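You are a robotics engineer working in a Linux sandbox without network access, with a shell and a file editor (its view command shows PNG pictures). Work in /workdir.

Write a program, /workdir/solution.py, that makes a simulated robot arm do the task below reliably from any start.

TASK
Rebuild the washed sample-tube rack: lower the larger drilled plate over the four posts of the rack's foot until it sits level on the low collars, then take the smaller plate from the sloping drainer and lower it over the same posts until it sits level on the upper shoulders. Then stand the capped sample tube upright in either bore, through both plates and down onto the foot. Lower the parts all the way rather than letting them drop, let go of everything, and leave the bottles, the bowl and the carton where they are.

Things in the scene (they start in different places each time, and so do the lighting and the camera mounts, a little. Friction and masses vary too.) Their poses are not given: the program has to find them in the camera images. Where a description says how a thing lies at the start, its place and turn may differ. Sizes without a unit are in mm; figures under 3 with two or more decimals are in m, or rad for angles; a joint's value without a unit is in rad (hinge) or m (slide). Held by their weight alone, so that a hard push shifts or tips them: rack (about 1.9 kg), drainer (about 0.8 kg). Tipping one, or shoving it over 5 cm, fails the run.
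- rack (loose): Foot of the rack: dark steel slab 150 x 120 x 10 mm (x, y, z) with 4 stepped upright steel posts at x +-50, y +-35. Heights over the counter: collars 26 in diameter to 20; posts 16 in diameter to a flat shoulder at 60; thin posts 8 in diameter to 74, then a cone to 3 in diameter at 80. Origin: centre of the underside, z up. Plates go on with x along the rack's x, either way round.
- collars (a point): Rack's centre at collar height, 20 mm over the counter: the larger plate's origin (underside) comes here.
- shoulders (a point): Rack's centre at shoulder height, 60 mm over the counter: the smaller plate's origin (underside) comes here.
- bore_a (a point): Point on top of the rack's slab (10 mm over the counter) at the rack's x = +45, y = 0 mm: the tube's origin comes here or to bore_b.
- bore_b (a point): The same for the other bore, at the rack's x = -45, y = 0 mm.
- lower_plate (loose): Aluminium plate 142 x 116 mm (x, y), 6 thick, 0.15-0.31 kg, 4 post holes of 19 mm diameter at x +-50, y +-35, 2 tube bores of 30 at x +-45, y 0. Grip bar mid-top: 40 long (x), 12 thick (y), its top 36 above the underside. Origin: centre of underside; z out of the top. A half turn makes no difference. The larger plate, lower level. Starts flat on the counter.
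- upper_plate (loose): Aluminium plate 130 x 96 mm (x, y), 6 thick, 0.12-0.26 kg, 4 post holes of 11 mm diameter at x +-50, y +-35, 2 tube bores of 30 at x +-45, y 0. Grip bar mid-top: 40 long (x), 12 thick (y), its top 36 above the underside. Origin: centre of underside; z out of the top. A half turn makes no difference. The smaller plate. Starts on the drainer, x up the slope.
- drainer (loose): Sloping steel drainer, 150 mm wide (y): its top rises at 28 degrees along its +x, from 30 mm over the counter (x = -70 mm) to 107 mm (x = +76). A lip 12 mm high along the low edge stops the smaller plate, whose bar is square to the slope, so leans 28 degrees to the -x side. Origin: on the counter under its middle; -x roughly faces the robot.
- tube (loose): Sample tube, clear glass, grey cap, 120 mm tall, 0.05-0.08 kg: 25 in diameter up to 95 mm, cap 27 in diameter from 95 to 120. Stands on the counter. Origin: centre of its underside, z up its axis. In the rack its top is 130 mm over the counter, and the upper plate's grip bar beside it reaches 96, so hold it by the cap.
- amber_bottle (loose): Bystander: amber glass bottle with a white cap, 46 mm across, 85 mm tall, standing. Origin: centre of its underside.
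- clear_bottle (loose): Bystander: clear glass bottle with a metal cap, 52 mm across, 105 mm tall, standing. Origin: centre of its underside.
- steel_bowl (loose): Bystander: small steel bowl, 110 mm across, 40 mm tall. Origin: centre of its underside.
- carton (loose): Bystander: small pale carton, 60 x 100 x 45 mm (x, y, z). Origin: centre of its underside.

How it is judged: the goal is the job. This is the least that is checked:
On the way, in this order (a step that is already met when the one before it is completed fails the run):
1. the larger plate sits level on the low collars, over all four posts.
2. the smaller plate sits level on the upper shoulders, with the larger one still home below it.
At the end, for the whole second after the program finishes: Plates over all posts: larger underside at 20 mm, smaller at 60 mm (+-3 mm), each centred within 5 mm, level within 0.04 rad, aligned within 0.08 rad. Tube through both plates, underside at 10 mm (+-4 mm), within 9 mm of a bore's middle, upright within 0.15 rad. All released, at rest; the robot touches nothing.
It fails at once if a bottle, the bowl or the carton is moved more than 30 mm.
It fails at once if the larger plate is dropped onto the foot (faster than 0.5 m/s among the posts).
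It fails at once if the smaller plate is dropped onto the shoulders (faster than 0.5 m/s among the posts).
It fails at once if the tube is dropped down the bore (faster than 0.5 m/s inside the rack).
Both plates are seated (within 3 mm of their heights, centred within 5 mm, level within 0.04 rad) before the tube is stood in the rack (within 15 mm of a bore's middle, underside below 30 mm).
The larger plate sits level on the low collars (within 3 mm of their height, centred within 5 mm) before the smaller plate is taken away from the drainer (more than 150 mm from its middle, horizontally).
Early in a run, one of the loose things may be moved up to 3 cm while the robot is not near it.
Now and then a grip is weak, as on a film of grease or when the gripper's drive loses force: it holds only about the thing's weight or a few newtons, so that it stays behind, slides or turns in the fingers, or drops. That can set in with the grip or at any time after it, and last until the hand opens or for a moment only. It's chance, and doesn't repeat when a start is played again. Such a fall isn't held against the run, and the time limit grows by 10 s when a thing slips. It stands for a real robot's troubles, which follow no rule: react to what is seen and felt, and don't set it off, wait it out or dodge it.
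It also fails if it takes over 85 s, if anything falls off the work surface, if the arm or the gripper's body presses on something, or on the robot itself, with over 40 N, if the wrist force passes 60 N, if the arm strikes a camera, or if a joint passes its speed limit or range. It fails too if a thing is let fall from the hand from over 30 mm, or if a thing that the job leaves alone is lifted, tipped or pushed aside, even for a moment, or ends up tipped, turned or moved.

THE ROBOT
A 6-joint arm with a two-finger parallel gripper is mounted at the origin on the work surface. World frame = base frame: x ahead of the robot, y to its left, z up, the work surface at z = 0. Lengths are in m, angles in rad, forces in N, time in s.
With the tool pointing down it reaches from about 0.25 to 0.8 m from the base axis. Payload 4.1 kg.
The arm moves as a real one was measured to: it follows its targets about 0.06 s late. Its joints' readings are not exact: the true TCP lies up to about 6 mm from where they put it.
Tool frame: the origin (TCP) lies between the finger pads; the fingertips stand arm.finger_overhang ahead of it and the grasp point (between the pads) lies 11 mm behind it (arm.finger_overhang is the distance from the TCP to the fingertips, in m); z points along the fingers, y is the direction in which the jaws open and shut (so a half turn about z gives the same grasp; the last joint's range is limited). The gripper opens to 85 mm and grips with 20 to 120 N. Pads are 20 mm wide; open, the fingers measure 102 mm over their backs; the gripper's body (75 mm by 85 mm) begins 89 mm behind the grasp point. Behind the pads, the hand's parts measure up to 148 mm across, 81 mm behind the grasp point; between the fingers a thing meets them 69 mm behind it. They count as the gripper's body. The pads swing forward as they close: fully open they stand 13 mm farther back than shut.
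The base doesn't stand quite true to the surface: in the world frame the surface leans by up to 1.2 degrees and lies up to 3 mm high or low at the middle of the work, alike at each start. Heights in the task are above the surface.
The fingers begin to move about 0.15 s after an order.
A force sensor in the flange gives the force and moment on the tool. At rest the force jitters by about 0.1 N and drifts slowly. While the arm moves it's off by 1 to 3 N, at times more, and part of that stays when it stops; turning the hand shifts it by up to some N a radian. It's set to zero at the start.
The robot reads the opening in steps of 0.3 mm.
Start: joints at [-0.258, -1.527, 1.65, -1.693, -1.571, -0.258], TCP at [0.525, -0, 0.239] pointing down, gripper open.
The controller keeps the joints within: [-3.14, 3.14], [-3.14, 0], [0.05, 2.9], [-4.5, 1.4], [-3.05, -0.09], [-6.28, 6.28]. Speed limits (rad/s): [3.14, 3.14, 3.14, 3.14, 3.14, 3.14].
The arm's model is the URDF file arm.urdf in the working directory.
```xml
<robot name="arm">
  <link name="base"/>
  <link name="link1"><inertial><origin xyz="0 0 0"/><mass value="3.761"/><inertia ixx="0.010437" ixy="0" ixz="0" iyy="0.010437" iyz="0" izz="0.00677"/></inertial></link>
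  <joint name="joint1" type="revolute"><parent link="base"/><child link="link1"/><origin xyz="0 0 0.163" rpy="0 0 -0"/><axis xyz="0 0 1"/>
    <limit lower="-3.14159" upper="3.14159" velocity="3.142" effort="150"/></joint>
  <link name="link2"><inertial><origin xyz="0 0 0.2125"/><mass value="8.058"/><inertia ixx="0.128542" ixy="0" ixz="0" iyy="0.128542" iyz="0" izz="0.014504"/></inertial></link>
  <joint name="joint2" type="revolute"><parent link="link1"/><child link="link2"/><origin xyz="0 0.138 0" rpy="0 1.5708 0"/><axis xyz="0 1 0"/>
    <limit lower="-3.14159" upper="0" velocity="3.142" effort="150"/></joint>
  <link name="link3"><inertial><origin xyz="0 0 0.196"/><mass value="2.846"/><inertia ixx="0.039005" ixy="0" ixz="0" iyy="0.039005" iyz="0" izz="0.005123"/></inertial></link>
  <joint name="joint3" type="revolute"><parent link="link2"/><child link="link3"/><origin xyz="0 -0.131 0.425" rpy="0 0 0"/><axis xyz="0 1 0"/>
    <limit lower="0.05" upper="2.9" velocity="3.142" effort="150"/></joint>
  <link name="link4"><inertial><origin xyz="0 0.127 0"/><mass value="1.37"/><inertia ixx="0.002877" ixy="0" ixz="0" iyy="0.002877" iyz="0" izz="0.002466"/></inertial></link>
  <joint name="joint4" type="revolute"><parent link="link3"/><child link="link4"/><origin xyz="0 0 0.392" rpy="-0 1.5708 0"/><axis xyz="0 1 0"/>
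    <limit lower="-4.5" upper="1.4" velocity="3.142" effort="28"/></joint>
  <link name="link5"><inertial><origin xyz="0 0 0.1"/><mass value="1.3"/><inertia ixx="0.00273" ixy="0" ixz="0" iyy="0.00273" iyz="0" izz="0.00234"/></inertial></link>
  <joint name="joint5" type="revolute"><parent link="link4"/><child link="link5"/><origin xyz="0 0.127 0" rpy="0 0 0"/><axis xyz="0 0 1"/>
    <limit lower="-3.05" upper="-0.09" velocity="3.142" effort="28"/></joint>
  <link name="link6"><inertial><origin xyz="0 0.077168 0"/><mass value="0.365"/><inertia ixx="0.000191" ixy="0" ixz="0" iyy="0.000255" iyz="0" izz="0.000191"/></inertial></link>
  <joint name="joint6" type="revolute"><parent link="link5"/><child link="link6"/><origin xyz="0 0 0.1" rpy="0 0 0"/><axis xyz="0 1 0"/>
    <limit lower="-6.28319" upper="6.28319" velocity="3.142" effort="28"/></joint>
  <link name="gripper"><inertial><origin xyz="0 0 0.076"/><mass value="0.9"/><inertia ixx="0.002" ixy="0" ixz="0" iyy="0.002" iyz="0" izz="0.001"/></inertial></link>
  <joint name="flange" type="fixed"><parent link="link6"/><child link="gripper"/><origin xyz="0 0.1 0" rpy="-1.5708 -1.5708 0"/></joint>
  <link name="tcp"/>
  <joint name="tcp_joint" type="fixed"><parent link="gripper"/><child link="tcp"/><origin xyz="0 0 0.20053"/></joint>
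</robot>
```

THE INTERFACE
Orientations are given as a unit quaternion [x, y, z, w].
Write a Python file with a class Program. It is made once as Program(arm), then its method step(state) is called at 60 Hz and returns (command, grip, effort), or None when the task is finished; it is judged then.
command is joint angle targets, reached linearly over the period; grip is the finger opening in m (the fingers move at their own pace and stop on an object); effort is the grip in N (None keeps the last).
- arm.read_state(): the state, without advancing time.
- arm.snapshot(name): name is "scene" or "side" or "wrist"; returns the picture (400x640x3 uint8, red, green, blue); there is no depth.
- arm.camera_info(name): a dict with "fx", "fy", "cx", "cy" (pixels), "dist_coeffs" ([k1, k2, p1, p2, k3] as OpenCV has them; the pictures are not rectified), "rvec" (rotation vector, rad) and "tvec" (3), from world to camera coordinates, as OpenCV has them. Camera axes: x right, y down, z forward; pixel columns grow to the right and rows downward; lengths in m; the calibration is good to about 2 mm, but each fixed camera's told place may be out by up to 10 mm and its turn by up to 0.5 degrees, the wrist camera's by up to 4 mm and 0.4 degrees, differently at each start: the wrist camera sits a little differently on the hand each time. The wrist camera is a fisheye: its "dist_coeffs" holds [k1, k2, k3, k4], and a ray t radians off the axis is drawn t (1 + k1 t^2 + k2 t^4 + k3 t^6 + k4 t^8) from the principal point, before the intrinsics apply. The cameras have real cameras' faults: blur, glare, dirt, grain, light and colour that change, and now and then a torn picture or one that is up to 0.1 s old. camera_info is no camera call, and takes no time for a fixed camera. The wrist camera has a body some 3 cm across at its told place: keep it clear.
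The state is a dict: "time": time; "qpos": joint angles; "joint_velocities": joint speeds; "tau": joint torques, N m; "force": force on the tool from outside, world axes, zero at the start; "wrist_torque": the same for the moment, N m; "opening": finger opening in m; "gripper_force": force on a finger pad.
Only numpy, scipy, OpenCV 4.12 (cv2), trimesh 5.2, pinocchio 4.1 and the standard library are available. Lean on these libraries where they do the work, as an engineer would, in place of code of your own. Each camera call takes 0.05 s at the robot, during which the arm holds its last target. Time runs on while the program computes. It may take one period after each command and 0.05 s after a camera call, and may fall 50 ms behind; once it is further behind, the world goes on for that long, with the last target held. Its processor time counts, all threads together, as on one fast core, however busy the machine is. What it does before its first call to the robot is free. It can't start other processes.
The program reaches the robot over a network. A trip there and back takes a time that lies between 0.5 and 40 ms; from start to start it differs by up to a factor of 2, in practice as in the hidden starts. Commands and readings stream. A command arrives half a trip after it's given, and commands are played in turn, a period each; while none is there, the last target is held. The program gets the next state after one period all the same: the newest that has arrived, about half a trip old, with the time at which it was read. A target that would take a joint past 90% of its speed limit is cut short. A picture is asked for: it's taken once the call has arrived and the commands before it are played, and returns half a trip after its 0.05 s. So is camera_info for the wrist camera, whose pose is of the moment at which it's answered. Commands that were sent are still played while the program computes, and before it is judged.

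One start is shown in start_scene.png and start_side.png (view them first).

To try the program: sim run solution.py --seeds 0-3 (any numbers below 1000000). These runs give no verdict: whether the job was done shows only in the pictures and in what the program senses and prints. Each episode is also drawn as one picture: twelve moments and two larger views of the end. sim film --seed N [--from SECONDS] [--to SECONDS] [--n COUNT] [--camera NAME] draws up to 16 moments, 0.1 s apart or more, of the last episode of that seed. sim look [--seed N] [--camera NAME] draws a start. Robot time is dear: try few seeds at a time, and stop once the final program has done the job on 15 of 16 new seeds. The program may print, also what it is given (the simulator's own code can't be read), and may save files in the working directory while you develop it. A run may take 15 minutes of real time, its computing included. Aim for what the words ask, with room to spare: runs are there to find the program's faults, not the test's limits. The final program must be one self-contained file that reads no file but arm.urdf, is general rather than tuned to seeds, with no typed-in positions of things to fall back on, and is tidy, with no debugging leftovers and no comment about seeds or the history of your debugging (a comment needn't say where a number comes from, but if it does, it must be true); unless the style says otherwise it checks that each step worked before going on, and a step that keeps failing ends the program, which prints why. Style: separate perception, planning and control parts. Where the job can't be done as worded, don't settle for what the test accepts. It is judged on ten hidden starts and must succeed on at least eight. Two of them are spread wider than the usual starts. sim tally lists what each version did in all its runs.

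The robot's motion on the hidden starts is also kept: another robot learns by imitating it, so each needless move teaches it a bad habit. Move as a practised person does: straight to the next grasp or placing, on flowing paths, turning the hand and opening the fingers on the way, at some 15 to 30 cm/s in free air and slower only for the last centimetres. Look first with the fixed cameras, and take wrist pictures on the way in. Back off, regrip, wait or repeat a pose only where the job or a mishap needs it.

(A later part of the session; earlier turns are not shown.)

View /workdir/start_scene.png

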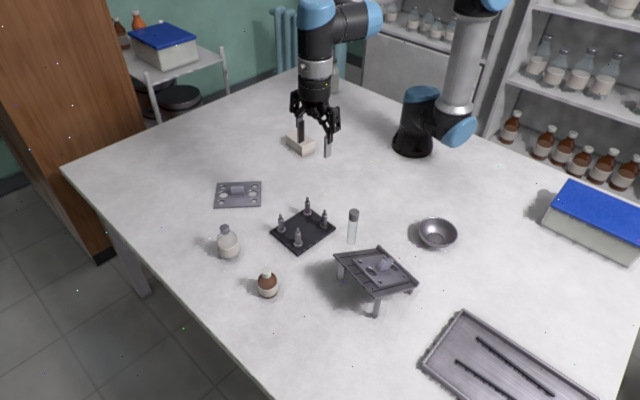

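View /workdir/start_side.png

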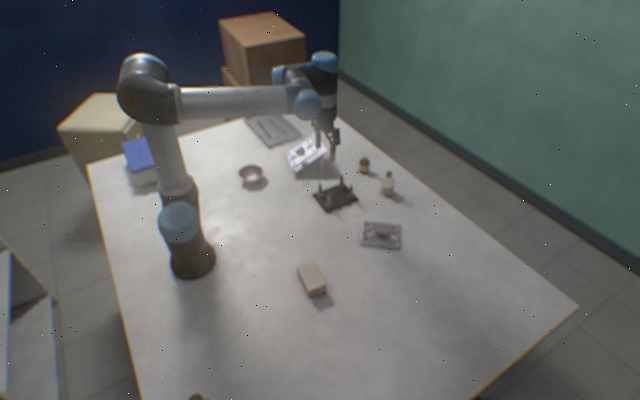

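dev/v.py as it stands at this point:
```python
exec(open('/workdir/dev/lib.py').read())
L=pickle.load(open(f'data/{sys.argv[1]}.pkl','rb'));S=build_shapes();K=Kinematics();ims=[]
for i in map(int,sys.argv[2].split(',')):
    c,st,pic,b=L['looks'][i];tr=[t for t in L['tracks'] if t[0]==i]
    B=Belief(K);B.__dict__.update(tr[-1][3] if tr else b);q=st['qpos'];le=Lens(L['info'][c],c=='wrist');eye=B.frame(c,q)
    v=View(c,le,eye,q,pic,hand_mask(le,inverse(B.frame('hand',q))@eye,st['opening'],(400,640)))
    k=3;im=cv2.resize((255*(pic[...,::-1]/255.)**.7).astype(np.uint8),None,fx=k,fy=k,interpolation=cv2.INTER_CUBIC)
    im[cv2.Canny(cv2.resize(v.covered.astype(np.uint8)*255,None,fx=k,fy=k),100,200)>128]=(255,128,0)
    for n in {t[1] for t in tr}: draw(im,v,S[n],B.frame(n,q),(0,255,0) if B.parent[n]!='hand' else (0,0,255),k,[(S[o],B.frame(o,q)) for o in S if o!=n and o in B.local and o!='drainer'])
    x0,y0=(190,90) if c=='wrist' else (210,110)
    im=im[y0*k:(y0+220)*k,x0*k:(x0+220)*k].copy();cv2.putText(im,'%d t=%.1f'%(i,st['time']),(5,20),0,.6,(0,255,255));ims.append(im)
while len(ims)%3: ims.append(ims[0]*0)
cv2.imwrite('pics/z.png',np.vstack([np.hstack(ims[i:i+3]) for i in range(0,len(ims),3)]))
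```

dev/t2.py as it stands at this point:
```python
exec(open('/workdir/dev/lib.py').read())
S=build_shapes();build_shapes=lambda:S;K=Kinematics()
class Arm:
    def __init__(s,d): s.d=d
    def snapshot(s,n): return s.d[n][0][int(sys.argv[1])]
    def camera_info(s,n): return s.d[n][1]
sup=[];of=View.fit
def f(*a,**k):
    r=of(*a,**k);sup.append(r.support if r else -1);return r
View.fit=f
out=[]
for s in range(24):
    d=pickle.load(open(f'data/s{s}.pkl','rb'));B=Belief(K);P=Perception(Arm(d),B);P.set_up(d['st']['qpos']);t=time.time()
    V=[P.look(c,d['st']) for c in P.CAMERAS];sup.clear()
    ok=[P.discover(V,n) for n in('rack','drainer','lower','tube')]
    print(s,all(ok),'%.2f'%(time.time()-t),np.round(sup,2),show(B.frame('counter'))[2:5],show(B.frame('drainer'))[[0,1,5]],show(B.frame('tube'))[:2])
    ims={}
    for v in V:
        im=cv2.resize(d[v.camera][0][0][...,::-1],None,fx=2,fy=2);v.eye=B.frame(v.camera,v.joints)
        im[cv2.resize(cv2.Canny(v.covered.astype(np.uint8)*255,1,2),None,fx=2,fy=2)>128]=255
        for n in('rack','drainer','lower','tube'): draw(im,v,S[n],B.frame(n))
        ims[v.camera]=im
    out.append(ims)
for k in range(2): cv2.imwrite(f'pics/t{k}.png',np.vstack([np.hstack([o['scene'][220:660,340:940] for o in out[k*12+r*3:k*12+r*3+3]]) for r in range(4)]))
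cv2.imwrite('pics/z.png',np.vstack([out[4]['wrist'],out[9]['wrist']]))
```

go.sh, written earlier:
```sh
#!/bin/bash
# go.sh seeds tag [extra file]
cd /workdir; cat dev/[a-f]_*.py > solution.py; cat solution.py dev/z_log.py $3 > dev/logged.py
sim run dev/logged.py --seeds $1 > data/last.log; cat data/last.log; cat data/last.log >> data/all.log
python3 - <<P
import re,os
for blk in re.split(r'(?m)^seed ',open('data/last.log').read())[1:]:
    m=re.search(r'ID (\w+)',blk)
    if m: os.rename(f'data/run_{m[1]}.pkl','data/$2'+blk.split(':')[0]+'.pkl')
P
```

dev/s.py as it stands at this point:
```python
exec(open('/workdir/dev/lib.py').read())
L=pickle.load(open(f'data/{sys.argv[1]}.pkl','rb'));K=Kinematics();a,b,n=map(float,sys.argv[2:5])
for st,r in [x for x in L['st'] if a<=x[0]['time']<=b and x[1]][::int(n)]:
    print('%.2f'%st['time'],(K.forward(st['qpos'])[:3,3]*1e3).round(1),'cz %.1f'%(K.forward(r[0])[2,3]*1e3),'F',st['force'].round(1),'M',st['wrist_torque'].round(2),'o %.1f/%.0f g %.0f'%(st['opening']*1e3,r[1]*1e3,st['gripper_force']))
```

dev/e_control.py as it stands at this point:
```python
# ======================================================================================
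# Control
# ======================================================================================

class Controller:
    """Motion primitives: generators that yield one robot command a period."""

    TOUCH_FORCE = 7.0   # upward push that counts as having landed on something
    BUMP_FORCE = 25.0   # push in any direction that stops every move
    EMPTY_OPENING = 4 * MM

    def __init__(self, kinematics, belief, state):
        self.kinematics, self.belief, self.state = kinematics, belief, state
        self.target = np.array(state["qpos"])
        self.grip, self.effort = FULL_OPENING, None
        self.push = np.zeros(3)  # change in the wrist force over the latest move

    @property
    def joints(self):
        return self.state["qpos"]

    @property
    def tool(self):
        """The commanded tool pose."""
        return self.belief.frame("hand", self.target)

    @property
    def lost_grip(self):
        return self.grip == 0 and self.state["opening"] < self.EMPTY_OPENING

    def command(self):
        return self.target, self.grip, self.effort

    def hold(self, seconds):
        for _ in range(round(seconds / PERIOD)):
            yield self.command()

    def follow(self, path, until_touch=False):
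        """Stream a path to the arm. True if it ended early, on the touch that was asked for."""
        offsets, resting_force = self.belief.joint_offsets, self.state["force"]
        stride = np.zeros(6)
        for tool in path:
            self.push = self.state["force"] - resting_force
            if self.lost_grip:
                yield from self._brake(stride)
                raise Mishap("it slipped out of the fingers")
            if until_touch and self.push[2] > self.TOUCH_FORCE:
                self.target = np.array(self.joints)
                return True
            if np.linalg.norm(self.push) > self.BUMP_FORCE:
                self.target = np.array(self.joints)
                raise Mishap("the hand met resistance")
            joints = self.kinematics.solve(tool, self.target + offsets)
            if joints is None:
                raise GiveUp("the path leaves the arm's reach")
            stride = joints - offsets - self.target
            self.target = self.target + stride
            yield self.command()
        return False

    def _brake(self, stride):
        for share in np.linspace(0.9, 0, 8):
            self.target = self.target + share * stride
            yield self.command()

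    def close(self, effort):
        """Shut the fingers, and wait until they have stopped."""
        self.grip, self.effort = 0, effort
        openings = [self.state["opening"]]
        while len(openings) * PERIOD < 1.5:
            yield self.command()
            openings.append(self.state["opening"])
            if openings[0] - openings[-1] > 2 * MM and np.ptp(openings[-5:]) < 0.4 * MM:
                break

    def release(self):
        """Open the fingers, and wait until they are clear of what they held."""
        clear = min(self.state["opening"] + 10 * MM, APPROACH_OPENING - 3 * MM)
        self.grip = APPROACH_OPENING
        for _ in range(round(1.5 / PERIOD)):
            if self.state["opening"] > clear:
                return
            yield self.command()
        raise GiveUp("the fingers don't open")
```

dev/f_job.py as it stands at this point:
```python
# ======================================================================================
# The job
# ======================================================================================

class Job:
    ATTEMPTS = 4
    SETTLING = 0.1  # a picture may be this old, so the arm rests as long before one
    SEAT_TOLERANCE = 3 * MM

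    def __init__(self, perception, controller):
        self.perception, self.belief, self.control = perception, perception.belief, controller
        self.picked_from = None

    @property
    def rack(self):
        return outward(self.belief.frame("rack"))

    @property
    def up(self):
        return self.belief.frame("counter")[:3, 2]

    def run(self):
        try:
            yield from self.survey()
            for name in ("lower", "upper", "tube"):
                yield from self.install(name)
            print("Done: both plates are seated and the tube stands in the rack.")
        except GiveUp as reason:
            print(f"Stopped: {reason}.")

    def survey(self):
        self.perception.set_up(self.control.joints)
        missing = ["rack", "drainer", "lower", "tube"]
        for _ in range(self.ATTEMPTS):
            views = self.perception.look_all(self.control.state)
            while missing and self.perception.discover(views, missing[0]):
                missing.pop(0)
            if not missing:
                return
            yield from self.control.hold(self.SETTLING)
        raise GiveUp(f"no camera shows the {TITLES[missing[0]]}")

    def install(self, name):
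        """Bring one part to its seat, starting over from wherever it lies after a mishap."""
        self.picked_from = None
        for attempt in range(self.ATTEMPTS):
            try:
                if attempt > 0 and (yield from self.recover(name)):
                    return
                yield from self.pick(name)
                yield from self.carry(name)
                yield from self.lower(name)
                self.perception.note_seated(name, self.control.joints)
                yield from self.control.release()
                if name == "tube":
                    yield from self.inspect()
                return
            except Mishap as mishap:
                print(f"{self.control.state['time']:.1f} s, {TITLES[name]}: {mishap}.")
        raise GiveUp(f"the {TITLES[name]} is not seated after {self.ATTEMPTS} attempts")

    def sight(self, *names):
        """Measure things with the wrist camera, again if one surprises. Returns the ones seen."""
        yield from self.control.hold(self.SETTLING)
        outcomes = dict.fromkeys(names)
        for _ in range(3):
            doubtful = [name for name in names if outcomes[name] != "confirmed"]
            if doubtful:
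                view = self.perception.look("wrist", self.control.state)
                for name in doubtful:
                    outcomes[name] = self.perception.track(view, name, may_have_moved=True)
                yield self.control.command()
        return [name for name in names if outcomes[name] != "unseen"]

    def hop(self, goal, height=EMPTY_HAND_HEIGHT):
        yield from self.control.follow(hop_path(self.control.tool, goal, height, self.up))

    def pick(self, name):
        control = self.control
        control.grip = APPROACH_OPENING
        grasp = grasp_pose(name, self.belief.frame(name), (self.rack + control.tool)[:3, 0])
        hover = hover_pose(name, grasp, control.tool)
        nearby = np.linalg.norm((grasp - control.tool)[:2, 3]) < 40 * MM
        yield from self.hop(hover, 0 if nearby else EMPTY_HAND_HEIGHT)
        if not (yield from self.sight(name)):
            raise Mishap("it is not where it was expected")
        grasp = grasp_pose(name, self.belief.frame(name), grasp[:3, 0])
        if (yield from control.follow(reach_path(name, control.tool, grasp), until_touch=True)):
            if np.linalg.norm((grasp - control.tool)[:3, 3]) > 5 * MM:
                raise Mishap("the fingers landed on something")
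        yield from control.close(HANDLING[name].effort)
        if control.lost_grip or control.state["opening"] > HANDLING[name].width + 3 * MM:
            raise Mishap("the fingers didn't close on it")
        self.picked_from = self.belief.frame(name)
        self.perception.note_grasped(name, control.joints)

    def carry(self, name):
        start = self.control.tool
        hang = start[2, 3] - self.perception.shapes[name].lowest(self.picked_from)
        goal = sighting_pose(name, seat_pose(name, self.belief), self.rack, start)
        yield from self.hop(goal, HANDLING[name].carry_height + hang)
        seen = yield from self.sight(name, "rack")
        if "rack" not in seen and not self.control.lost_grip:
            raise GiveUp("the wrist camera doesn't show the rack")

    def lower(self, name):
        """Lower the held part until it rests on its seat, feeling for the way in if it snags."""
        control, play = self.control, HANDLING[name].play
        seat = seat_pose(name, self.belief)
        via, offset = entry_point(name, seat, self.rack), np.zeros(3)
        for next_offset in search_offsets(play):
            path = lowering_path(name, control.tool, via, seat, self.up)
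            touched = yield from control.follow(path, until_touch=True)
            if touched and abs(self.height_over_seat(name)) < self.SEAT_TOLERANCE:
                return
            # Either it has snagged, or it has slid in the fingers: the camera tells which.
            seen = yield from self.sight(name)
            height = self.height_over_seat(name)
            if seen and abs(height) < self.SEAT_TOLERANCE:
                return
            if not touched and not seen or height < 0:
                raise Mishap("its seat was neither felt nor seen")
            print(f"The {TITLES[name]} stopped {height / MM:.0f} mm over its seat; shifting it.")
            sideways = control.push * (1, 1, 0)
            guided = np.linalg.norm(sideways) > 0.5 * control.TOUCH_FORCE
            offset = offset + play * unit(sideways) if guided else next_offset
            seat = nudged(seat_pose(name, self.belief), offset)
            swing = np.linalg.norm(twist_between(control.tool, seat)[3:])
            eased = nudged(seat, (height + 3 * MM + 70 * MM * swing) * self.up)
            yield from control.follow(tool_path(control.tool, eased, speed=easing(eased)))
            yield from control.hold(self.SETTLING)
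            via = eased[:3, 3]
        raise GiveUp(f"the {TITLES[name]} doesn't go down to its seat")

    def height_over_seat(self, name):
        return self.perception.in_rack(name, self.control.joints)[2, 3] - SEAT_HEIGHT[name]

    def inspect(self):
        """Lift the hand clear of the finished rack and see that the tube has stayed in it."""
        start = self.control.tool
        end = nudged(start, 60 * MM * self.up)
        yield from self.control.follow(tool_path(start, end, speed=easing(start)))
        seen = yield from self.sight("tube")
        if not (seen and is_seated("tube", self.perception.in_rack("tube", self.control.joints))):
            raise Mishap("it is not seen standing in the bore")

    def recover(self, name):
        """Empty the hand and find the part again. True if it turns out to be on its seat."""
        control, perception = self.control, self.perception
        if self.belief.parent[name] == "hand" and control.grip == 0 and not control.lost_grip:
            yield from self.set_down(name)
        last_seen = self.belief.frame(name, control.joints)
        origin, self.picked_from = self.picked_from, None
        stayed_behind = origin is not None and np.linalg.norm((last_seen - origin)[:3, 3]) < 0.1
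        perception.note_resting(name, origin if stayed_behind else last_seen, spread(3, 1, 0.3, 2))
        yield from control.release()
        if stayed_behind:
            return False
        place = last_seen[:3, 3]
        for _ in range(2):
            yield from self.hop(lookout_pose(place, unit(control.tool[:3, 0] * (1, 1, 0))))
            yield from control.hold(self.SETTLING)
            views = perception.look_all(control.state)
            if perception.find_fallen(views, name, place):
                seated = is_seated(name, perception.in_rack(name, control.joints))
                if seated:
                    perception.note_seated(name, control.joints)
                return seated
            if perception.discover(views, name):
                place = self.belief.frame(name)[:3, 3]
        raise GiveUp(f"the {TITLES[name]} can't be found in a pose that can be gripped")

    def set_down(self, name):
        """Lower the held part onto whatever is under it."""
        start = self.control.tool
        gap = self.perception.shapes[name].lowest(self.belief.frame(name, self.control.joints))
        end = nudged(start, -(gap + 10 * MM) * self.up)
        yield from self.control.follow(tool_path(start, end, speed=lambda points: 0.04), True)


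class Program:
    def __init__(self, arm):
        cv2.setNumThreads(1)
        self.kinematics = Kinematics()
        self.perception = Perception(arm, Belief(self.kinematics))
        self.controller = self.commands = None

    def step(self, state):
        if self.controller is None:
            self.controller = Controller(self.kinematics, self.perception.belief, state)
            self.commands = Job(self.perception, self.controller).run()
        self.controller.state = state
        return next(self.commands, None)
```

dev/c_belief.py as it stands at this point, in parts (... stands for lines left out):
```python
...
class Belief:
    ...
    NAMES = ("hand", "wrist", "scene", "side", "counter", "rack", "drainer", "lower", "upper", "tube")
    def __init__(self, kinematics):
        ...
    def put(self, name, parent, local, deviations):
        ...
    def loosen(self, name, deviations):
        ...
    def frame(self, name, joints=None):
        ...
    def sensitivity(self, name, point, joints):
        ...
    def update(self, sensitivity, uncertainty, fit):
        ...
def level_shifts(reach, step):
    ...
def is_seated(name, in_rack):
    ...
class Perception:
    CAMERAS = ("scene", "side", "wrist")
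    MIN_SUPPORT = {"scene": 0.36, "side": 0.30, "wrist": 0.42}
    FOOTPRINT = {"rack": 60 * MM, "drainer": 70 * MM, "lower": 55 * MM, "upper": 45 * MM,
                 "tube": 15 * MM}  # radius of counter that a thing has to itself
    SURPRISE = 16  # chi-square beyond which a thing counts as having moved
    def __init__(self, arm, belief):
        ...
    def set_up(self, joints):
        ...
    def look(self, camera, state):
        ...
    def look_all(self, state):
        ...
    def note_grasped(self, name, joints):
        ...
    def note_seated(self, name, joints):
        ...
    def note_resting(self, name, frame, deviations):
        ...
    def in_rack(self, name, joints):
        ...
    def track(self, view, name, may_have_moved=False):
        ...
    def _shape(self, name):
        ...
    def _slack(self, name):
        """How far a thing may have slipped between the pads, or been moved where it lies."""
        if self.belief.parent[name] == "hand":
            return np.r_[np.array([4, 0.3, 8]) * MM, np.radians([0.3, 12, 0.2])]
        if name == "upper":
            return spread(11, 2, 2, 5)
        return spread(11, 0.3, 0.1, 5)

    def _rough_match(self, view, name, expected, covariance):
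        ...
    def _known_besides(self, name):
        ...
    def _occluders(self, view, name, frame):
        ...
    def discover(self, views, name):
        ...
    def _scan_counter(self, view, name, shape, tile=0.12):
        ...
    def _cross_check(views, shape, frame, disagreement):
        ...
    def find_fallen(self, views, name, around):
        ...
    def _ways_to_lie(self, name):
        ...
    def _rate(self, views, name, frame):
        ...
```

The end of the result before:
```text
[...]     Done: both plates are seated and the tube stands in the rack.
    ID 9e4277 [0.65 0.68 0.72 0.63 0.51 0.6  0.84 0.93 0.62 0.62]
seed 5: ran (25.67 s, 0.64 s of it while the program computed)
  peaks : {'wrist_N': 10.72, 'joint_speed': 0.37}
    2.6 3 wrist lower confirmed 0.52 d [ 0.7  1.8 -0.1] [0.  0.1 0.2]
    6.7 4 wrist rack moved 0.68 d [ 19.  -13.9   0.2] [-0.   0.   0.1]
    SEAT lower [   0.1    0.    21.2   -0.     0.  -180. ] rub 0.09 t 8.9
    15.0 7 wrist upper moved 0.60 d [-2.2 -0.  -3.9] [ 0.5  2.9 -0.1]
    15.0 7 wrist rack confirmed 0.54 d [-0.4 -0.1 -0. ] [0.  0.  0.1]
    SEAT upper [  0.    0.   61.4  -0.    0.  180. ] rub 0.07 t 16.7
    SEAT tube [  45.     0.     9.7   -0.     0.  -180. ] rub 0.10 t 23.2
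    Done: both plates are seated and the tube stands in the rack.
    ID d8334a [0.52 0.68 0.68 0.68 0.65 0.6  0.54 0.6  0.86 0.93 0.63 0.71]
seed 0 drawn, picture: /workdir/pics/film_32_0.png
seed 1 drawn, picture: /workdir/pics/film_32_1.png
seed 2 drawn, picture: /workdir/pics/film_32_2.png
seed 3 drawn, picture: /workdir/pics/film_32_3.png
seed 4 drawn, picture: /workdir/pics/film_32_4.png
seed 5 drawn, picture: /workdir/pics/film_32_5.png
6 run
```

```bash
cd /workdir; python3 dev/v.py B5 3,4,6,7,8,9,10,11; python3 dev/s.py B5 11.8 13.2 4; python3 dev/s.py B3 15.6 16.3 2; python3 dev/t2.py 1 | cut -c1-100
```

View /workdir/pics/film_32_5.png

```bash
cd /workdir; python3 dev/v.py B5 4,6,7,8,10,11; cp pics/z.png pics/z2.png
```

View /workdir/pics/z2.png

```text
11.81 [340.7 394.1 139. ] cz 128.6 F [-2.4 -0.6 -0.5] M [0.12 0.85 0.01] o 54.9/55 g 0
11.88 [339.9 400.4 131.8] cz 115.4 F [-2.  -1.   1.3] M [0.17 0.88 0.03] o 54.9/55 g 0
11.94 [340.9 406.6 120.2] cz 100.7 F [-2.2  1.9  0.1] M [0.34 0.94 0.1 ] o 54.9/55 g 0
12.01 [344.7 409.6 105.5] cz 89.0 F [-2.   2.1 -1.5] M [0.39 0.97 0.11] o 54.9/55 g 0
12.07 [350.  409.2  92.3] cz 80.6 F [-1.9  2.2 -2.6] M [0.31 0.96 0.09] o 54.9/55 g 0
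12.14 [354.7 407.8  82.7] cz 74.5 F [-1.9  1.2 -1. ] M [0.24 0.94 0.06] o 54.9/55 g 0
12.21 [358.2 406.7  75.9] cz 70.1 F [-0.8  0.7 -0.6] M [0.28 0.87 0.04] o 54.9/55 g 0
12.28 [360.8 405.9  71.1] cz 66.8 F [-1.8  0.3 -1.5] M [0.18 0.94 0.06] o 54.9/55 g 0
12.34 [362.7 405.4  67.5] cz 65.3 F [-2.3  0.8 -1.2] M [0.25 0.95 0.07] o 54.9/55 g 0
12.41 [363.7 405.1  65.5] cz 65.1 F [-1.3  0.5 -1.3] M [0.24 0.9  0.05] o 54.9/0 g 0
12.47 [364.  405.   64.9] cz 65.1 F [-1.5  0.8 -1.2] M [0.24 0.88 0.04] o 54.9/0 g 0
12.54 [364.1 405.1  65. ] cz 65.1 F [-1.6  0.6 -1.4] M [0.24 0.91 0.05] o 54.9/0 g 0
12.61 [364.1 405.1  65.1] cz 65.1 F [-1.7  0.8 -1.3] M [0.23 0.91 0.04] o 51.4/0 g 0
12.68 [364.1 405.1  65.1] cz 65.1 F [-1.8  0.6 -1. ] M [0.23 0.91 0.04] o 41.7/0 g 0
12.74 [364.1 405.1  65.1] cz 65.1 F [-1.9  0.8 -0.9] M [0.23 0.91 0.05] o 31.5/0 g 0
12.81 [364.1 405.1  65.1] cz 65.1 F [-2.   0.6 -0.7] M [0.23 0.92 0.05] o 21.5/0 g 0
12.88 [364.1 405.1  65.1] cz 65.1 F [-4.6 -3.7  2.7] M [-0.55  1.05 -0.34] o 11.6/0 g 5
12.94 [364.2 405.3  65.4] cz 65.1 F [-2.4  0.3  1.3] M [0.16 0.7  0.06] o 7.8/0 g 63
13.01 [364.2 405.2  65.4] cz 65.4 F [-2.5  0.3  1.4] M [0.15 0.71 0.07] o 7.8/0 g 63
13.07 [364.1 405.2  65.4] cz 67.4 F [-0.3  0.7 -2. ] M [0.31 0.66 0.14] o 7.8/0 g 62
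13.14 [363.9 405.   66.4] cz 71.3 F [-1.9  0.3 -4.6] M [0.29 1.32 0.04] o 7.8/0 g 62
15.61 [635.7  40.5  88.3] cz 86.1 F [-0.3  0.3 -1.6] M [ 0.03 -0.03  0.01] o 8.9/0 g 43
15.64 [635.7  40.5  87.3] cz 85.3 F [ 0.6  0.2 -1.2] M [ 0.04 -0.03  0.01] o 8.9/0 g 43
15.68 [635.7  40.5  86.3] cz 84.5 F [ 0.5  0.4 -1.1] M [0.13 0.01 0.01] o 8.9/0 g 43
15.71 [635.7  40.4  85.4] cz 83.7 F [ 0.6 -0.8 -1.5] M [-0.09  0.04  0.02] o 8.9/0 g 43
15.74 [635.7  40.4  84.6] cz 83.0 F [-0.1 -1.3 -0.8] M [-0.31  0.24  0.  ] o 8.6/0 g 43
15.78 [635.7  40.3  83.8] cz 82.3 F [-0.8 -1.5  0.8] M [-0.46  0.34  0.01] o 8.6/0 g 43
15.81 [635.8  40.2  83.4] cz 83.6 F [-0.7 -1.3  6.2] M [-0.23  0.31  0.01] o 8.6/0 g 44
15.84 [635.9  40.2  83.2] cz 83.6 F [ 1.3 -1.2  2. ] M [-0.17 -0.22  0.02] o 8.6/0 g 44
15.88 [635.7  40.2  83.3] cz 83.6 F [-0.  -0.7 -1.8] M [ 0.02  0.01 -0.  ] o 8.6/0 g 43
15.97 [635.6  40.2  83.4] cz 83.6 F [-0.1 -0.7 -1.5] M [ 0.02 -0.02 -0.01] o 8.6/55 g 43
16.00 [635.6  40.2  83.4] cz 83.6 F [ 0.3 -0.7 -1.6] M [ 0.02 -0.03  0.  ] o 8.6/55 g 43
16.03 [635.6  40.2  83.4] cz 83.6 F [-0.1 -0.6 -1.6] M [ 0.03 -0.02 -0.01] o 8.6/55 g 43
16.07 [635.6  40.2  83.4] cz 83.6 F [-0.1 -0.5 -1.7] M [ 0.02 -0.03 -0.01] o 8.6/55 g 43
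16.10 [635.6  40.2  83.4] cz 83.6 F [ 0.4 -0.5 -1.7] M [ 0.02 -0.03 -0.  ] o 8.6/55 g 43
16.13 [635.6  40.2  83.4] cz 83.6 F [ 0.2 -0.5 -1.5] M [ 0.06 -0.01 -0.  ] o 9.4/55 g 37
16.17 [635.6  40.2  83.4] cz 83.6 F [ 0.2 -0.4 -0.1] M [ 0.03 -0.03 -0.01] o 13.4/55 g 0
16.20 [635.7  40.2  83.5] cz 83.6 F [ 0.1 -0.6  0.1] M [ 0.03 -0.01  0.  ] o 18.3/55 g 0
16.23 [635.7  40.2  83.5] cz 83.7 F [ 0.3 -0.7  0.4] M [ 0.02 -0.02 -0.01] o 23.4/55 g 0
16.27 [635.7  40.2  83.5] cz 84.1 F [-0.  -0.4  0.4] M [ 0.03 -0.01 -0.01] o 28.5/55 g 0
16.30 [635.7  40.2  83.6] cz 85.1 F [ 0.2 -0.6  0.2] M [ 0.02 -0.01 -0.01] o 33.4/55 g 0
0 True 1.42 [0.49 0.47 0.67 0.63 0.66 0.65 0.45 0.49 0.66 0.51 0.49 0.82] [-1.77 -0.71 -0.08] [ 631.
1 True 1.29 [0.53 0.45 0.69 0.64 0.61 0.65 0.5  0.57 0.52 0.54 0.42 0.77] [-2.03 -0.47  0.05] [ 468.
2 True 0.85 [0.54 0.44 0.71 0.59 0.67 0.63 0.55 0.51 0.7  0.61 0.5  0.79] [-3.04 -0.88  0.11] [ 451.
3 True 0.88 [0.5  0.35 0.68 0.69 0.58 0.68 0.58 0.55 0.59 0.59 0.35 0.84] [-1.49 -0.97  0.31] [ 532.
4 True 0.82 [0.53 0.47 0.71 0.65 0.44 0.59 0.72 0.37 0.55 0.73 0.28 0.89] [-3.2  -0.6  -0.17] [ 511.
5 True 0.90 [0.53 0.43 0.65 0.61 0.45 0.77 0.48 0.48 0.57 0.56 0.48 0.88] [-2.68 -1.04 -0.29] [385.0
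6 True 1.25 [0.5  0.43 0.6  0.6  0.52 0.56 0.5  0.33 0.53 0.57 0.28 0.67] [-1.51 -0.77 -0.27] [508.9
7 True 1.27 [0.5  0.42 0.69 0.66 0.59 0.66 0.55 0.48 0.51 0.67 0.48 0.87] [-0.86 -0.86  0.16] [ 532.
8 True 1.18 [0.54 0.41 0.75 0.6  0.56 0.61 0.46 0.46 0.68 0.53 0.31 0.82] [-2.22 -0.91 -0.02] [555.6
9 True 1.18 [0.55 0.45 0.73 0.67 0.72 0.72 0.55 0.35 0.6  0.61 0.48 0.81] [-2.73 -0.84 -0.14] [625.3
10 True 1.42 [0.49 0.46 0.71 0.6  0.66 0.58 0.5  0.54 0.64 0.4  0.43 0.87] [-2.5  -0.66 -0.2 ] [ 549
11 True 1.21 [0.56 0.52 0.61 0.69 0.51 0.68 0.51 0.57 0.63 0.68 0.3  0.88] [-2.2  -1.09 -0.36] [397.
12 True 0.96 [0.5  0.46 0.69 0.57 0.53 0.64 0.6  0.42 0.5  0.62 0.47 0.8 ] [-1.52 -1.03 -0.17] [ 564
13 True 1.18 [0.53 0.44 0.73 0.6  0.71 0.61 0.54 0.28 0.69 0.63 0.36 0.82] [-1.36 -1.24 -0.42] [ 686
14 True 0.99 [0.52 0.45 0.68 0.66 0.48 0.62 0.65 0.41 0.58 0.62 0.46 0.79] [-2.85 -0.84 -0.12] [494.
15 True 1.68 [0.48 0.45 0.72 0.68 0.47 0.57 0.63 0.44 0.55 0.68 0.38 0.82] [-2.1  -0.77 -0.14] [508.
16 True 1.14 [0.61 0.45 0.71 0.55 0.57 0.65 0.57 0.53 0.59 0.72 0.31 0.85] [-2.67 -0.31 -0.11] [ 463
17 True 1.12 [0.55 0.41 0.71 0.71 0.63 0.62 0.6  0.36 0.65 0.65 0.34 0.83] [-1.53 -1.06 -0.14] [479.
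18 True 1.13 [0.5  0.48 0.7  0.7  0.36 0.57 0.58 0.37 0.58 0.49 0.26 0.68] [-2.36 -0.71 -0.25] [575.
19 True 0.99 [0.59 0.49 0.71 0.58 0.57 0.64 0.63 0.42 0.68 0.71 0.41 0.86] [-2.32 -0.7  -0.42] [522.
20 True 0.91 [0.58 0.47 0.67 0.58 0.67 0.68 0.69 0.49 0.67 0.68 0.38 0.87] [-1.27 -0.74 -0.22] [477.
21 True 0.90 [ 0.54  0.38  0.7   0.64  0.46  0.55  0.57  0.45  0.55  0.65  0.26 -1.  ] [-1.15 -1.09 
22 True 1.19 [ 0.5   0.41  0.69  0.64  0.58  0.69  0.58  0.5   0.64  0.56  0.46 -1.  ] [-3.17 -1.07 
23 True 1.20 [ 0.53  0.5   0.74  0.58  0.47  0.66  0.46  0.37  0.59  0.67  0.38 -1.  ] [-1.18 -1.
```

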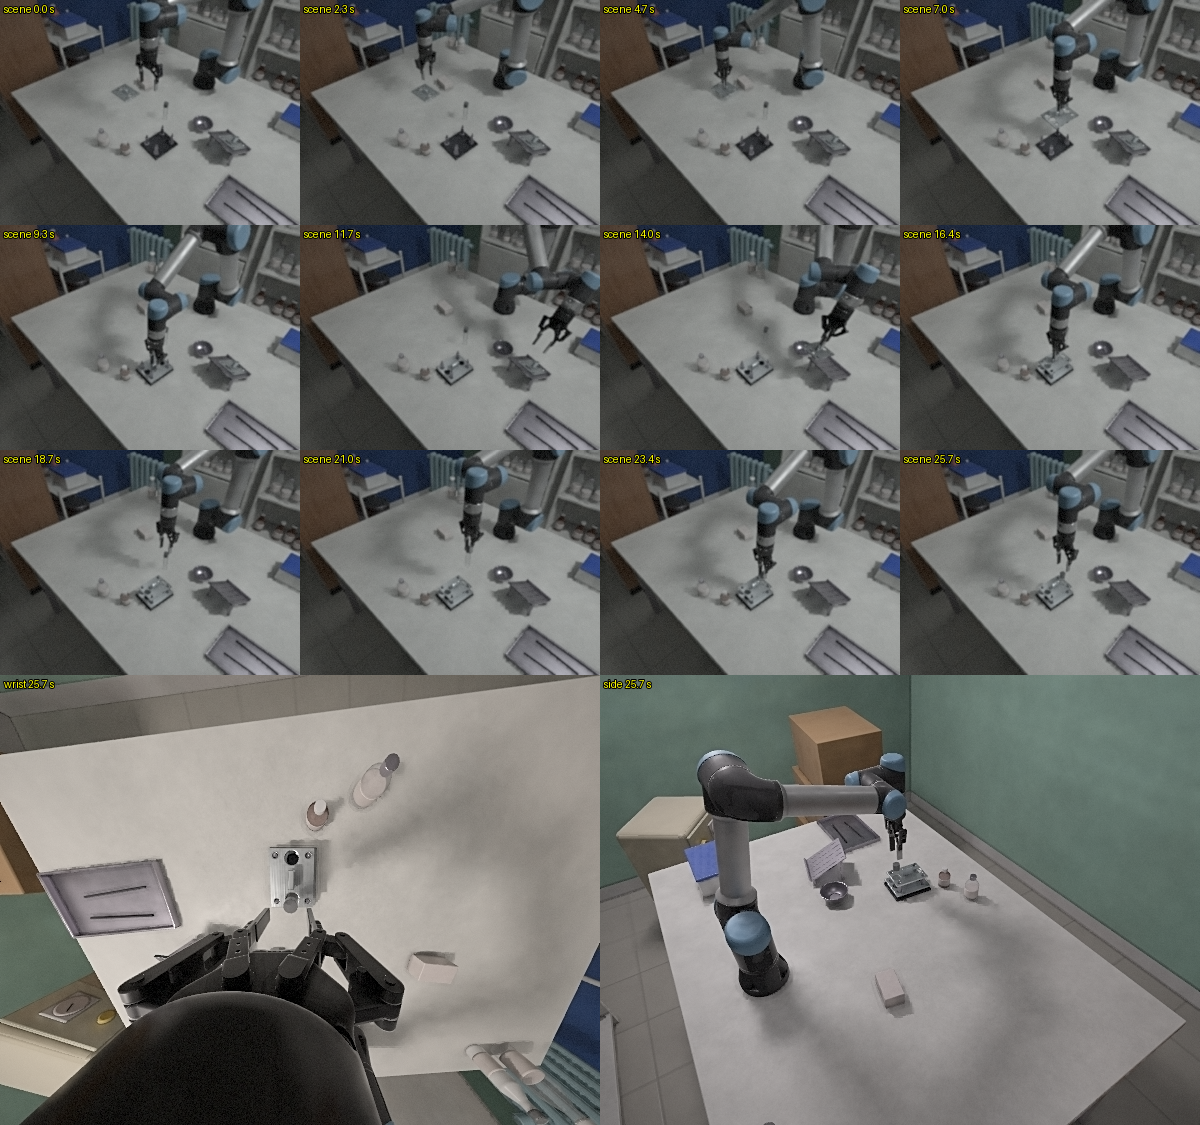

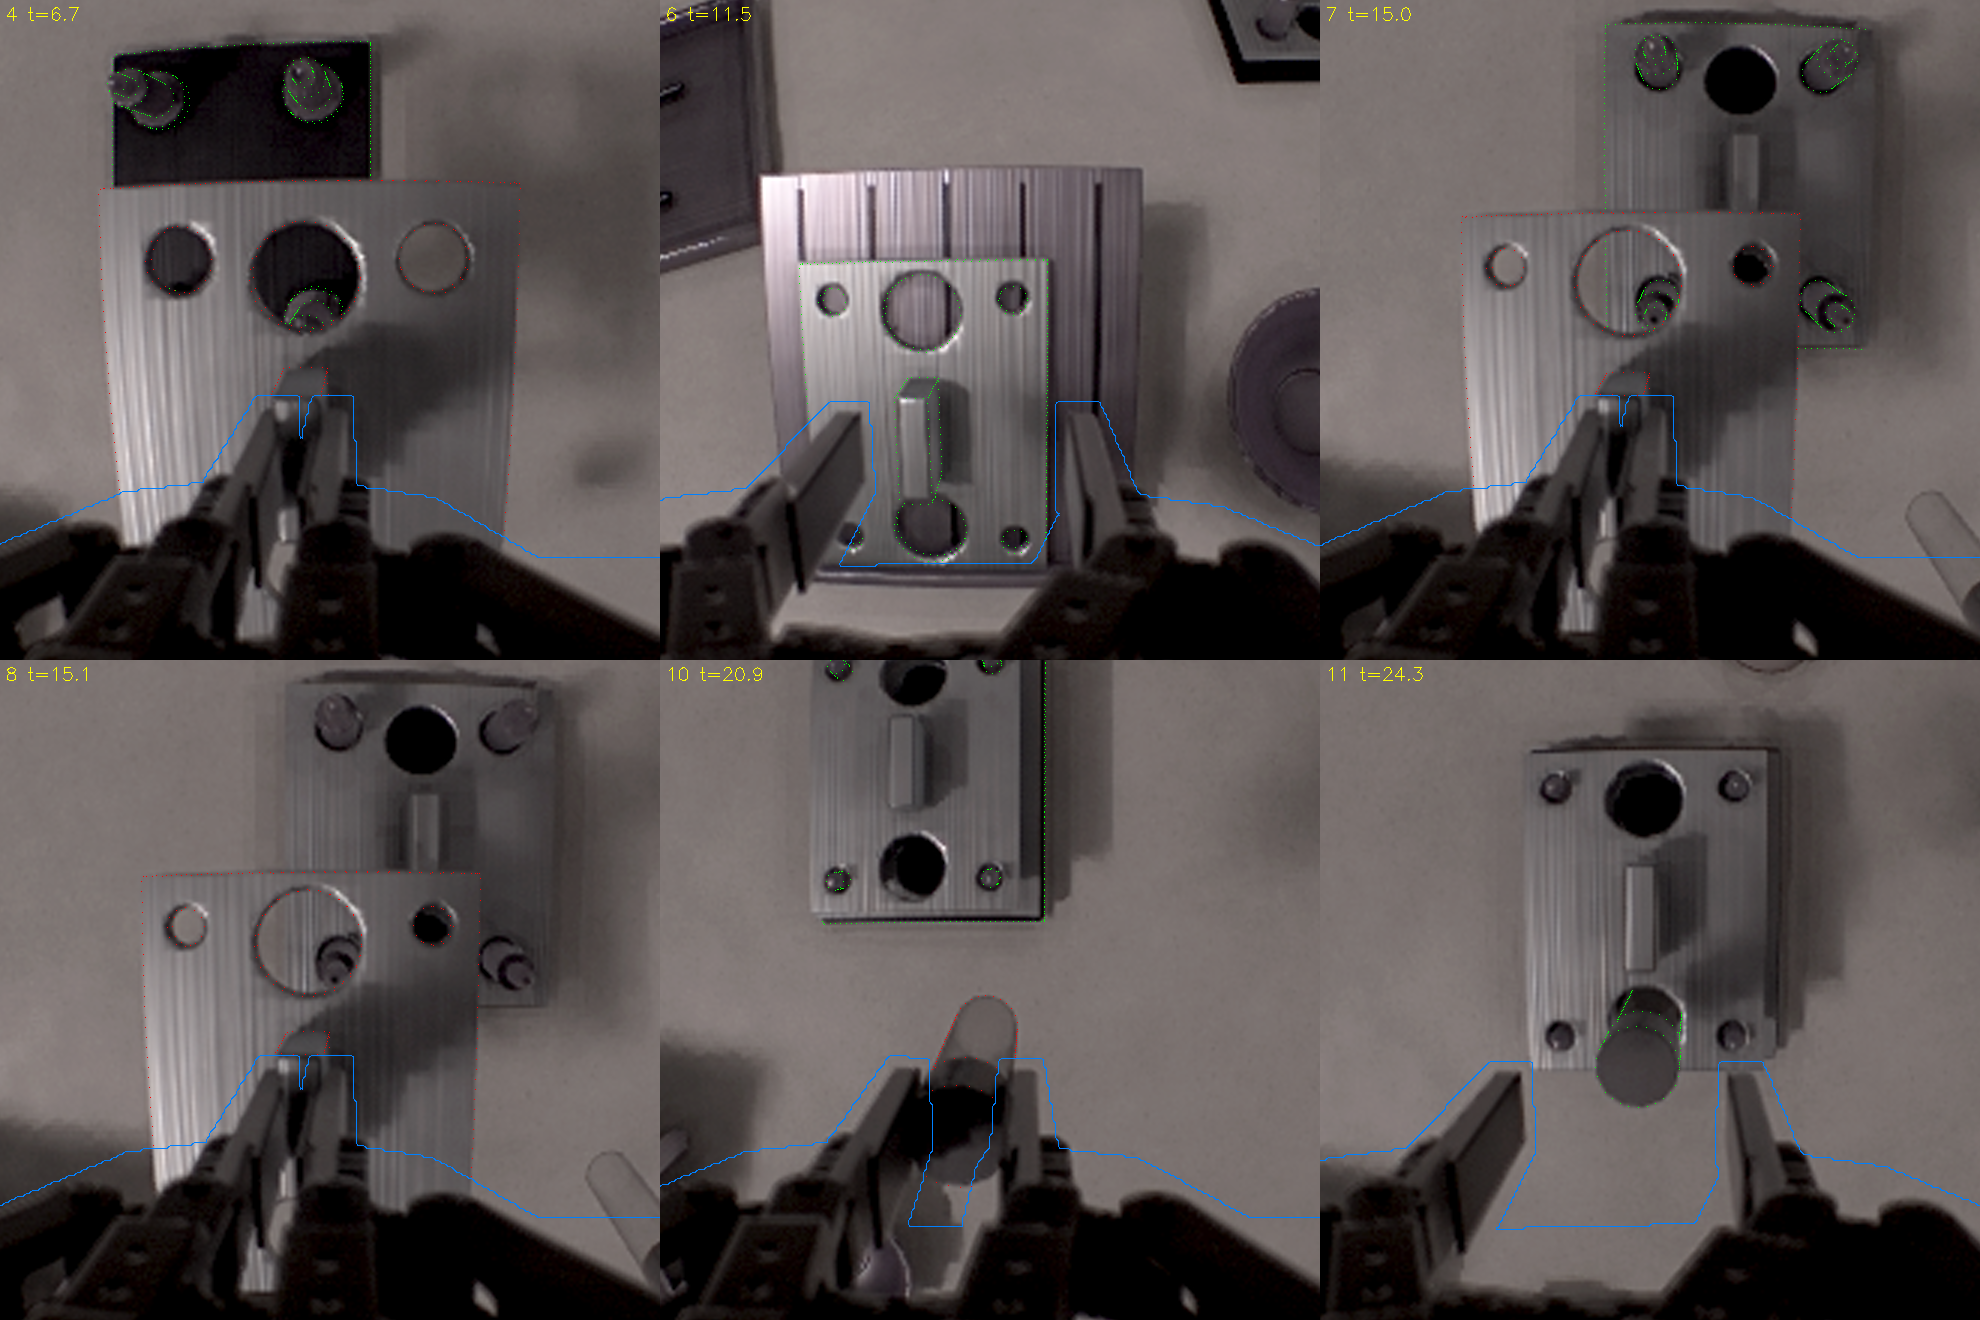

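```bash
cd /workdir; cat > dev/ed.py <<'E'
def ed(f,*pairs):
    p='/workdir/dev/'+f;s=open(p).read()
    for a,b in zip(pairs[::2],pairs[1::2]):
        assert s.count(a)==1,(f,a,s.count(a)); s=s.replace(a,b)
    open(p,'w').write(s)
E
python3 - <<'E'
exec(open('dev/ed.py').read())
ed('e_control.py','''                self.target = np.array(self.joints)
                return True''','''                self.target = self.joints + 0.3 * (self.target - self.joints)  # rest on it lightly
                return True''')
ed('f_job.py','''        yield from self.hop(goal, HANDLING[name].carry_height + hang)
        seen = yield from self.sight(name, "rack")
''','''        lift = unit(3 * self.up - start[:3, 2])  # leans away from the drainer's lip
        height = HANDLING[name].carry_height + hang
        yield from self.control.follow(hop_path(start, goal, height, lift))
        targets = ("rack", "upper") if name == "tube" else ("rack",)
        seen = yield from self.sight(name, *targets)
''','SEAT_TOLERANCE = 3 * MM','SEAT_TOLERANCE = 3.5 * MM')
ed('c_belief.py','''        if name == "upper":
            return spread(11''','''        if self.belief.parent[name] == "rack" and name != "tube":
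            return spread(1, 0, 0, 0.5)
        if name == "upper":
            return spread(11''')
E
dev/go.sh 6-15 C | grep -v drawn
```

```text
seed 6: ran (26.45 s, 0.54 s of it while the program computed)
  peaks : {'wrist_N': 12.91, 'joint_speed': 0.54}
    SEAT lower [-0.1 -0.  21.9 -0.   0.  -0. ] rub 0.06 t 7.8
    13.2 6 wrist upper confirmed 0.44 d [ 0.4 -0.1  0.7] [ 0.  -0.2 -0.1]
    13.2 6 wrist rack confirmed 0.51 d [-0.9  0.  -0.4] [-0.   0.1  0. ]
    14.8 7 wrist upper confirmed 0.46 d [ 0.1  0.1 -0. ] [ 0.  -0.1  0. ]
    The smaller plate stopped 4 mm over its seat; shifting it.
    15.6 8 wrist upper confirmed 0.46 d [ 0.1  0.  -0. ] [ 0.  -0.1  0. ]
    The smaller plate stopped 4 mm over its seat; shifting it.
    16.3 9 wrist upper confirmed 0.45 d [ 0.1  0.  -0.1] [ 0.  -0.1  0. ]
    The smaller plate stopped 4 mm over its seat; shifting it.
    17.0 10 wrist upper confirmed 0.46 d [-0.1  0.  -0.3] [0.  0.1 0. ]
    The smaller plate stopped 6 mm over its seat; shifting it.
    17.8 11 wrist upper confirmed 0.47 d [-0.   0.  -0.3] [ 0. -0.  0.]
    The smaller plate stopped 5 mm over its seat; shifting it.
    18.5 12 wrist upper confirmed 0.46 d [-0.   0.  -0.2] [ 0.  0. -0.]
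    The smaller plate stopped 5 mm over its seat; shifting it.
    19.3 13 wrist upper confirmed 0.46 d [-0.   0.  -0.2] [0. 0. 0.]
    The smaller plate stopped 5 mm over its seat; shifting it.
    20.1 14 wrist upper confirmed 0.45 d [-0.   0.  -0.1] [0. 0. 0.]
    The smaller plate stopped 5 mm over its seat; shifting it.
    20.9 15 wrist upper confirmed 0.46 d [-0.   0.  -0.1] [0. 0. 0.]
    The smaller plate stopped 5 mm over its seat; shifting it.
    21.6 16 wrist upper confirmed 0.47 d [-0.   0.  -0.1] [0. 0. 0.]
    The smaller plate stopped 4 mm over its seat; shifting it.
    22.4 17 wrist upper confirmed 0.46 d [ 0.  -0.   0.2] [-0. -0. -0.]
    The smaller plate stopped 5 mm over its seat; shifting it.
    23.2 18 wrist upper confirmed 0.44 d [ 0.  -0.   0.1] [-0.  -0.1 -0. ]
    The smaller plate stopped 5 mm over its seat; shifting it.
    23.9 19 wrist upper confirmed 0.47 d [ 0.  -0.   0.1] [-0. -0. -0.]
    The smaller plate stopped 5 mm over its seat; shifting it.
    24.7 20 wrist upper confirmed 0.47 d [ 0.  -0.   0.1] [-0. -0.  0.]
    The smaller plate stopped 5 mm over its seat; shifting it.
    Stopped: the smaller plate doesn't go down to its seat.
    ID abf365 [0.57 0.61 0.63 0.59 0.44 0.51 0.46 0.46 0.45 0.46 0.47 0.46 0.46 0.45 0.46 0.47 0.46 0.44 0.47 0.47]
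seed 7: ran (24.52 s, 0.67 s of it while the program computed)
  peaks : {'wrist_N': 12.67, 'joint_speed': 0.62}
    SEAT lower [  0.1  -0.   21.6  -0.    0.  180. ] rub 0.04 t 8.1
    SEAT upper [  0.    0.   62.5  -0.    0.  180. ] rub 0.03 t 15.8
    17.3 7 wrist tube moved 0.87 d [23.1  7.9 -0.3] [ 0.  -0.1 -0.1]
    SEAT tube [ 44.9  -0.3   9.7  -0.   -0.  180. ] rub 0.04 t 22.1
    Done: both plates are seated and the tube stands in the rack.
    ID 046c37 [0.65 0.63 0.69 0.75 0.56 0.63 0.87 0.87 0.61 0.68 0.68 0.64]
seed 8: ran (23.29 s, 0.53 s of it while the program computed)
  peaks : {'wrist_N': 13.87, 'joint_speed': 0.53}
    2.2 3 wrist lower moved 0.57 d [18.1  7.5  0.4] [-0.1 -0.1  0.5]
    SEAT lower [-0.1  0.  21.4  0.   0.  -0. ] rub 0.03 t 8.2
    SEAT upper [-0.1  0.  62.4  0.   0.  -0. ] rub 0.03 t 14.7
    SEAT tube [-45.   -0.1   9.8   0.    0.    0. ] rub 0.03 t 20.8
    Done: both plates are seated and the tube stands in the rack.
    ID 003599 [0.57 0.58 0.63 0.69 0.72 0.56 0.61 0.81 0.89 0.63 0.65 0.61]
seed 9: ran (24.01 s, 0.46 s of it while the program computed)
  peaks : {'wrist_N': 10.52, 'joint_speed': 0.45}
    2.5 3 wrist lower moved 0.65 d [-13.7  20.2   0.4] [-0.1  0.  -0. ]
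    SEAT lower [-0.1  0.  21.1  0.   0.  -0. ] rub 0.03 t 8.5
    13.8 7 wrist upper confirmed 0.52 d [ 0.7 -0.  -1.1] [ 0.  -0.1  0. ]
    13.8 7 wrist rack confirmed 0.55 d [-0.5 -0.5 -0.1] [-0.   0.1  0.1]
    SEAT upper [-0.  -0.  62.7  0.   0.  -0. ] rub 0.03 t 15.3
    SEAT tube [-45.    0.1   9.6   0.   -0.    0. ] rub 0.04 t 21.5
    22.6 10 wrist tube confirmed 0.55 d [ 0.1 -0.  -0.1] [ 0.   0.5 -0. ]
    Done: both plates are seated and the tube stands in the rack.
    ID fb627e [0.65 0.66 0.68 0.68 0.64 0.52 0.55 0.8  0.86 0.6  0.65 0.55]
seed 10: ran (23.09 s, 0.48 s of it while the program computed)
  peaks : {'wrist_N': 16.34, 'joint_speed': 0.61}
    SEAT lower [  0.    0.2  21.9  -0.    0.  180. ] rub 0.41 t 8.0
    SEAT upper [  0.    0.6  62.4  -0.1   0.  180. ] rub 1.26 t 14.3
    15.8 7 wrist tube moved 0.81 d [-14.2   9.6  -0.7] [ 0.1 -0.2 -1.1]
    SEAT tube [ 45.1  -0.1   8.4   0.    0.  180. ] rub 0.05 t 20.6
    Done: both plates are seated and the tube stands in the rack.
    ID 3d8180 [0.66 0.7  0.69 0.75 0.6  0.6  0.81 0.81 0.83 0.62 0.63 0.62]
seed 11: ran (7.4 s, 0.49 s of it while the program computed)
  peaks : {'wrist_N': 4.63, 'joint_speed': 0.36}
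    2.1 3 wrist lower moved 0.56 d [  4.6 -17.6   0. ] [0.  0.1 0.2]
    5.8 5 wrist rack unseen 0.27 d [0. 0. 0.] [0. 0. 0.]
    5.9 6 wrist rack unseen 0.32 d [0. 0. 0.] [0. 0. 0.]
    6.0 7 wrist rack unseen 0.29 d [0. 0. 0.] [0. 0. 0.]
    Stopped: the wrist camera doesn't show the rack.
    ID 89e1c7 [0.56 0.59 0.65 0.27 0.32 0.29]
seed 12: ran (23.82 s, 0.61 s of it while the program computed)
  peaks : {'wrist_N': 14.33, 'joint_speed': 0.38}
    5.6 4 wrist rack moved 0.71 d [19.8  8.2 -0.6] [-0. -0.  0.]
    SEAT lower [  0.2   0.   21.3  -0.    0.  180. ] rub 0.07 t 7.8
    SEAT upper [   0.1    0.    63.2   -0.     0.  -180. ] rub 0.06 t 15.2
    SEAT tube [ 44.9  -0.1  10.2   0.   -0.  180. ] rub 0.06 t 21.3
    Done: both plates are seated and the tube stands in the rack.
    ID 7eaa09 [0.6  0.74 0.71 0.7  0.8  0.56 0.66 0.83 0.83 0.63 0.7  0.57]
seed 13: ran (23.57 s, 0.5 s of it while the program computed)
  peaks : {'wrist_N': 14.71, 'joint_speed': 0.64}
    SEAT lower [  0.1   0.   21.    0.    0.  180. ] rub 0.03 t 8.4
    SEAT upper [  0.    0.   61.2  -0.    0.  180. ] rub 0.05 t 15.0
    16.4 7 wrist tube moved 0.88 d [ 14.2 -20.4   0.4] [ 0.  -0.  -0.5]
    SEAT tube [ 44.7  -0.1   9.    0.    0.  180. ] rub 0.04 t 21.1
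    Done: both plates are seated and the tube stands in the rack.
    ID 70807a [0.67 0.69 0.72 0.69 0.6  0.75 0.88 0.87 0.89 0.64 0.68 0.66]
seed 14: ran (23.36 s, 0.61 s of it while the program computed)
  peaks : {'wrist_N': 14.37, 'joint_speed': 0.62}
    2.1 3 wrist lower moved 0.54 d [-0.7 -2.3  1. ] [-0.1  0.2  1.6]
    2.2 4 wrist lower confirmed 0.54 d [ 0.  -0.1  0.4] [-0.  0.  0.]
    SEAT lower [-0.1  0.  21.   0.   0.  -0. ] rub 0.04 t 7.9
    SEAT upper [-0.1 -0.1 61.9 -0.   0.  -0. ] rub 0.24 t 14.5
    16.1 8 wrist tube moved 0.78 d [-14.5   4.4  -0.2] [-0.  -0.1  0.3]
    SEAT tube [-45.    0.3  10.2   0.    0.    0. ] rub 0.03 t 20.9
    Done: both plates are seated and the tube stands in the rack.
    ID d9b951 [0.54 0.54 0.65 0.72 0.7  0.58 0.57 0.78 0.79 0.78 0.59 0.64 0.72]
seed 15: ran (26.55 s, 0.78 s of it while the program computed)
  peaks : {'wrist_N': 15.47, 'joint_speed': 0.49}
    2.3 3 wrist lower moved 0.50 d [ -8.3 -22.6   2.7] [-0.3  0.4 -0.3]
    2.4 4 wrist lower confirmed 0.52 d [-0.1  0.2  1. ] [-0.1  0.2 -0.1]
    4.6 s, larger plate: it slipped out of the fingers.
    9.3 6 wrist lower confirmed 0.54 d [ 0.2  1.3 -1.3] [ 0.1 -0.1 -0.1]
    SEAT lower [ -0.1  -0.   19.5   0.   -0.  180. ] rub 0.05 t 11.5
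    16.4 8 wrist rack confirmed 0.53 d [-0.9 -0.7 -0.5] [-0.1  0.1  0.2]
    SEAT upper [ -0.   -0.   61.6   0.   -0.  180. ] rub 0.05 t 17.9
    SEAT tube [ 45.2  -0.4  10.6  -0.    0.  180. ] rub 0.06 t 24.1
    Done: both plates are seated and the tube stands in the rack.
    ID 5002fc [0.5  0.52 0.58 0.54 0.68 0.65 0.56 0.53 0.82 0.69 0.68 0.69 0.7 ]
10 run
```

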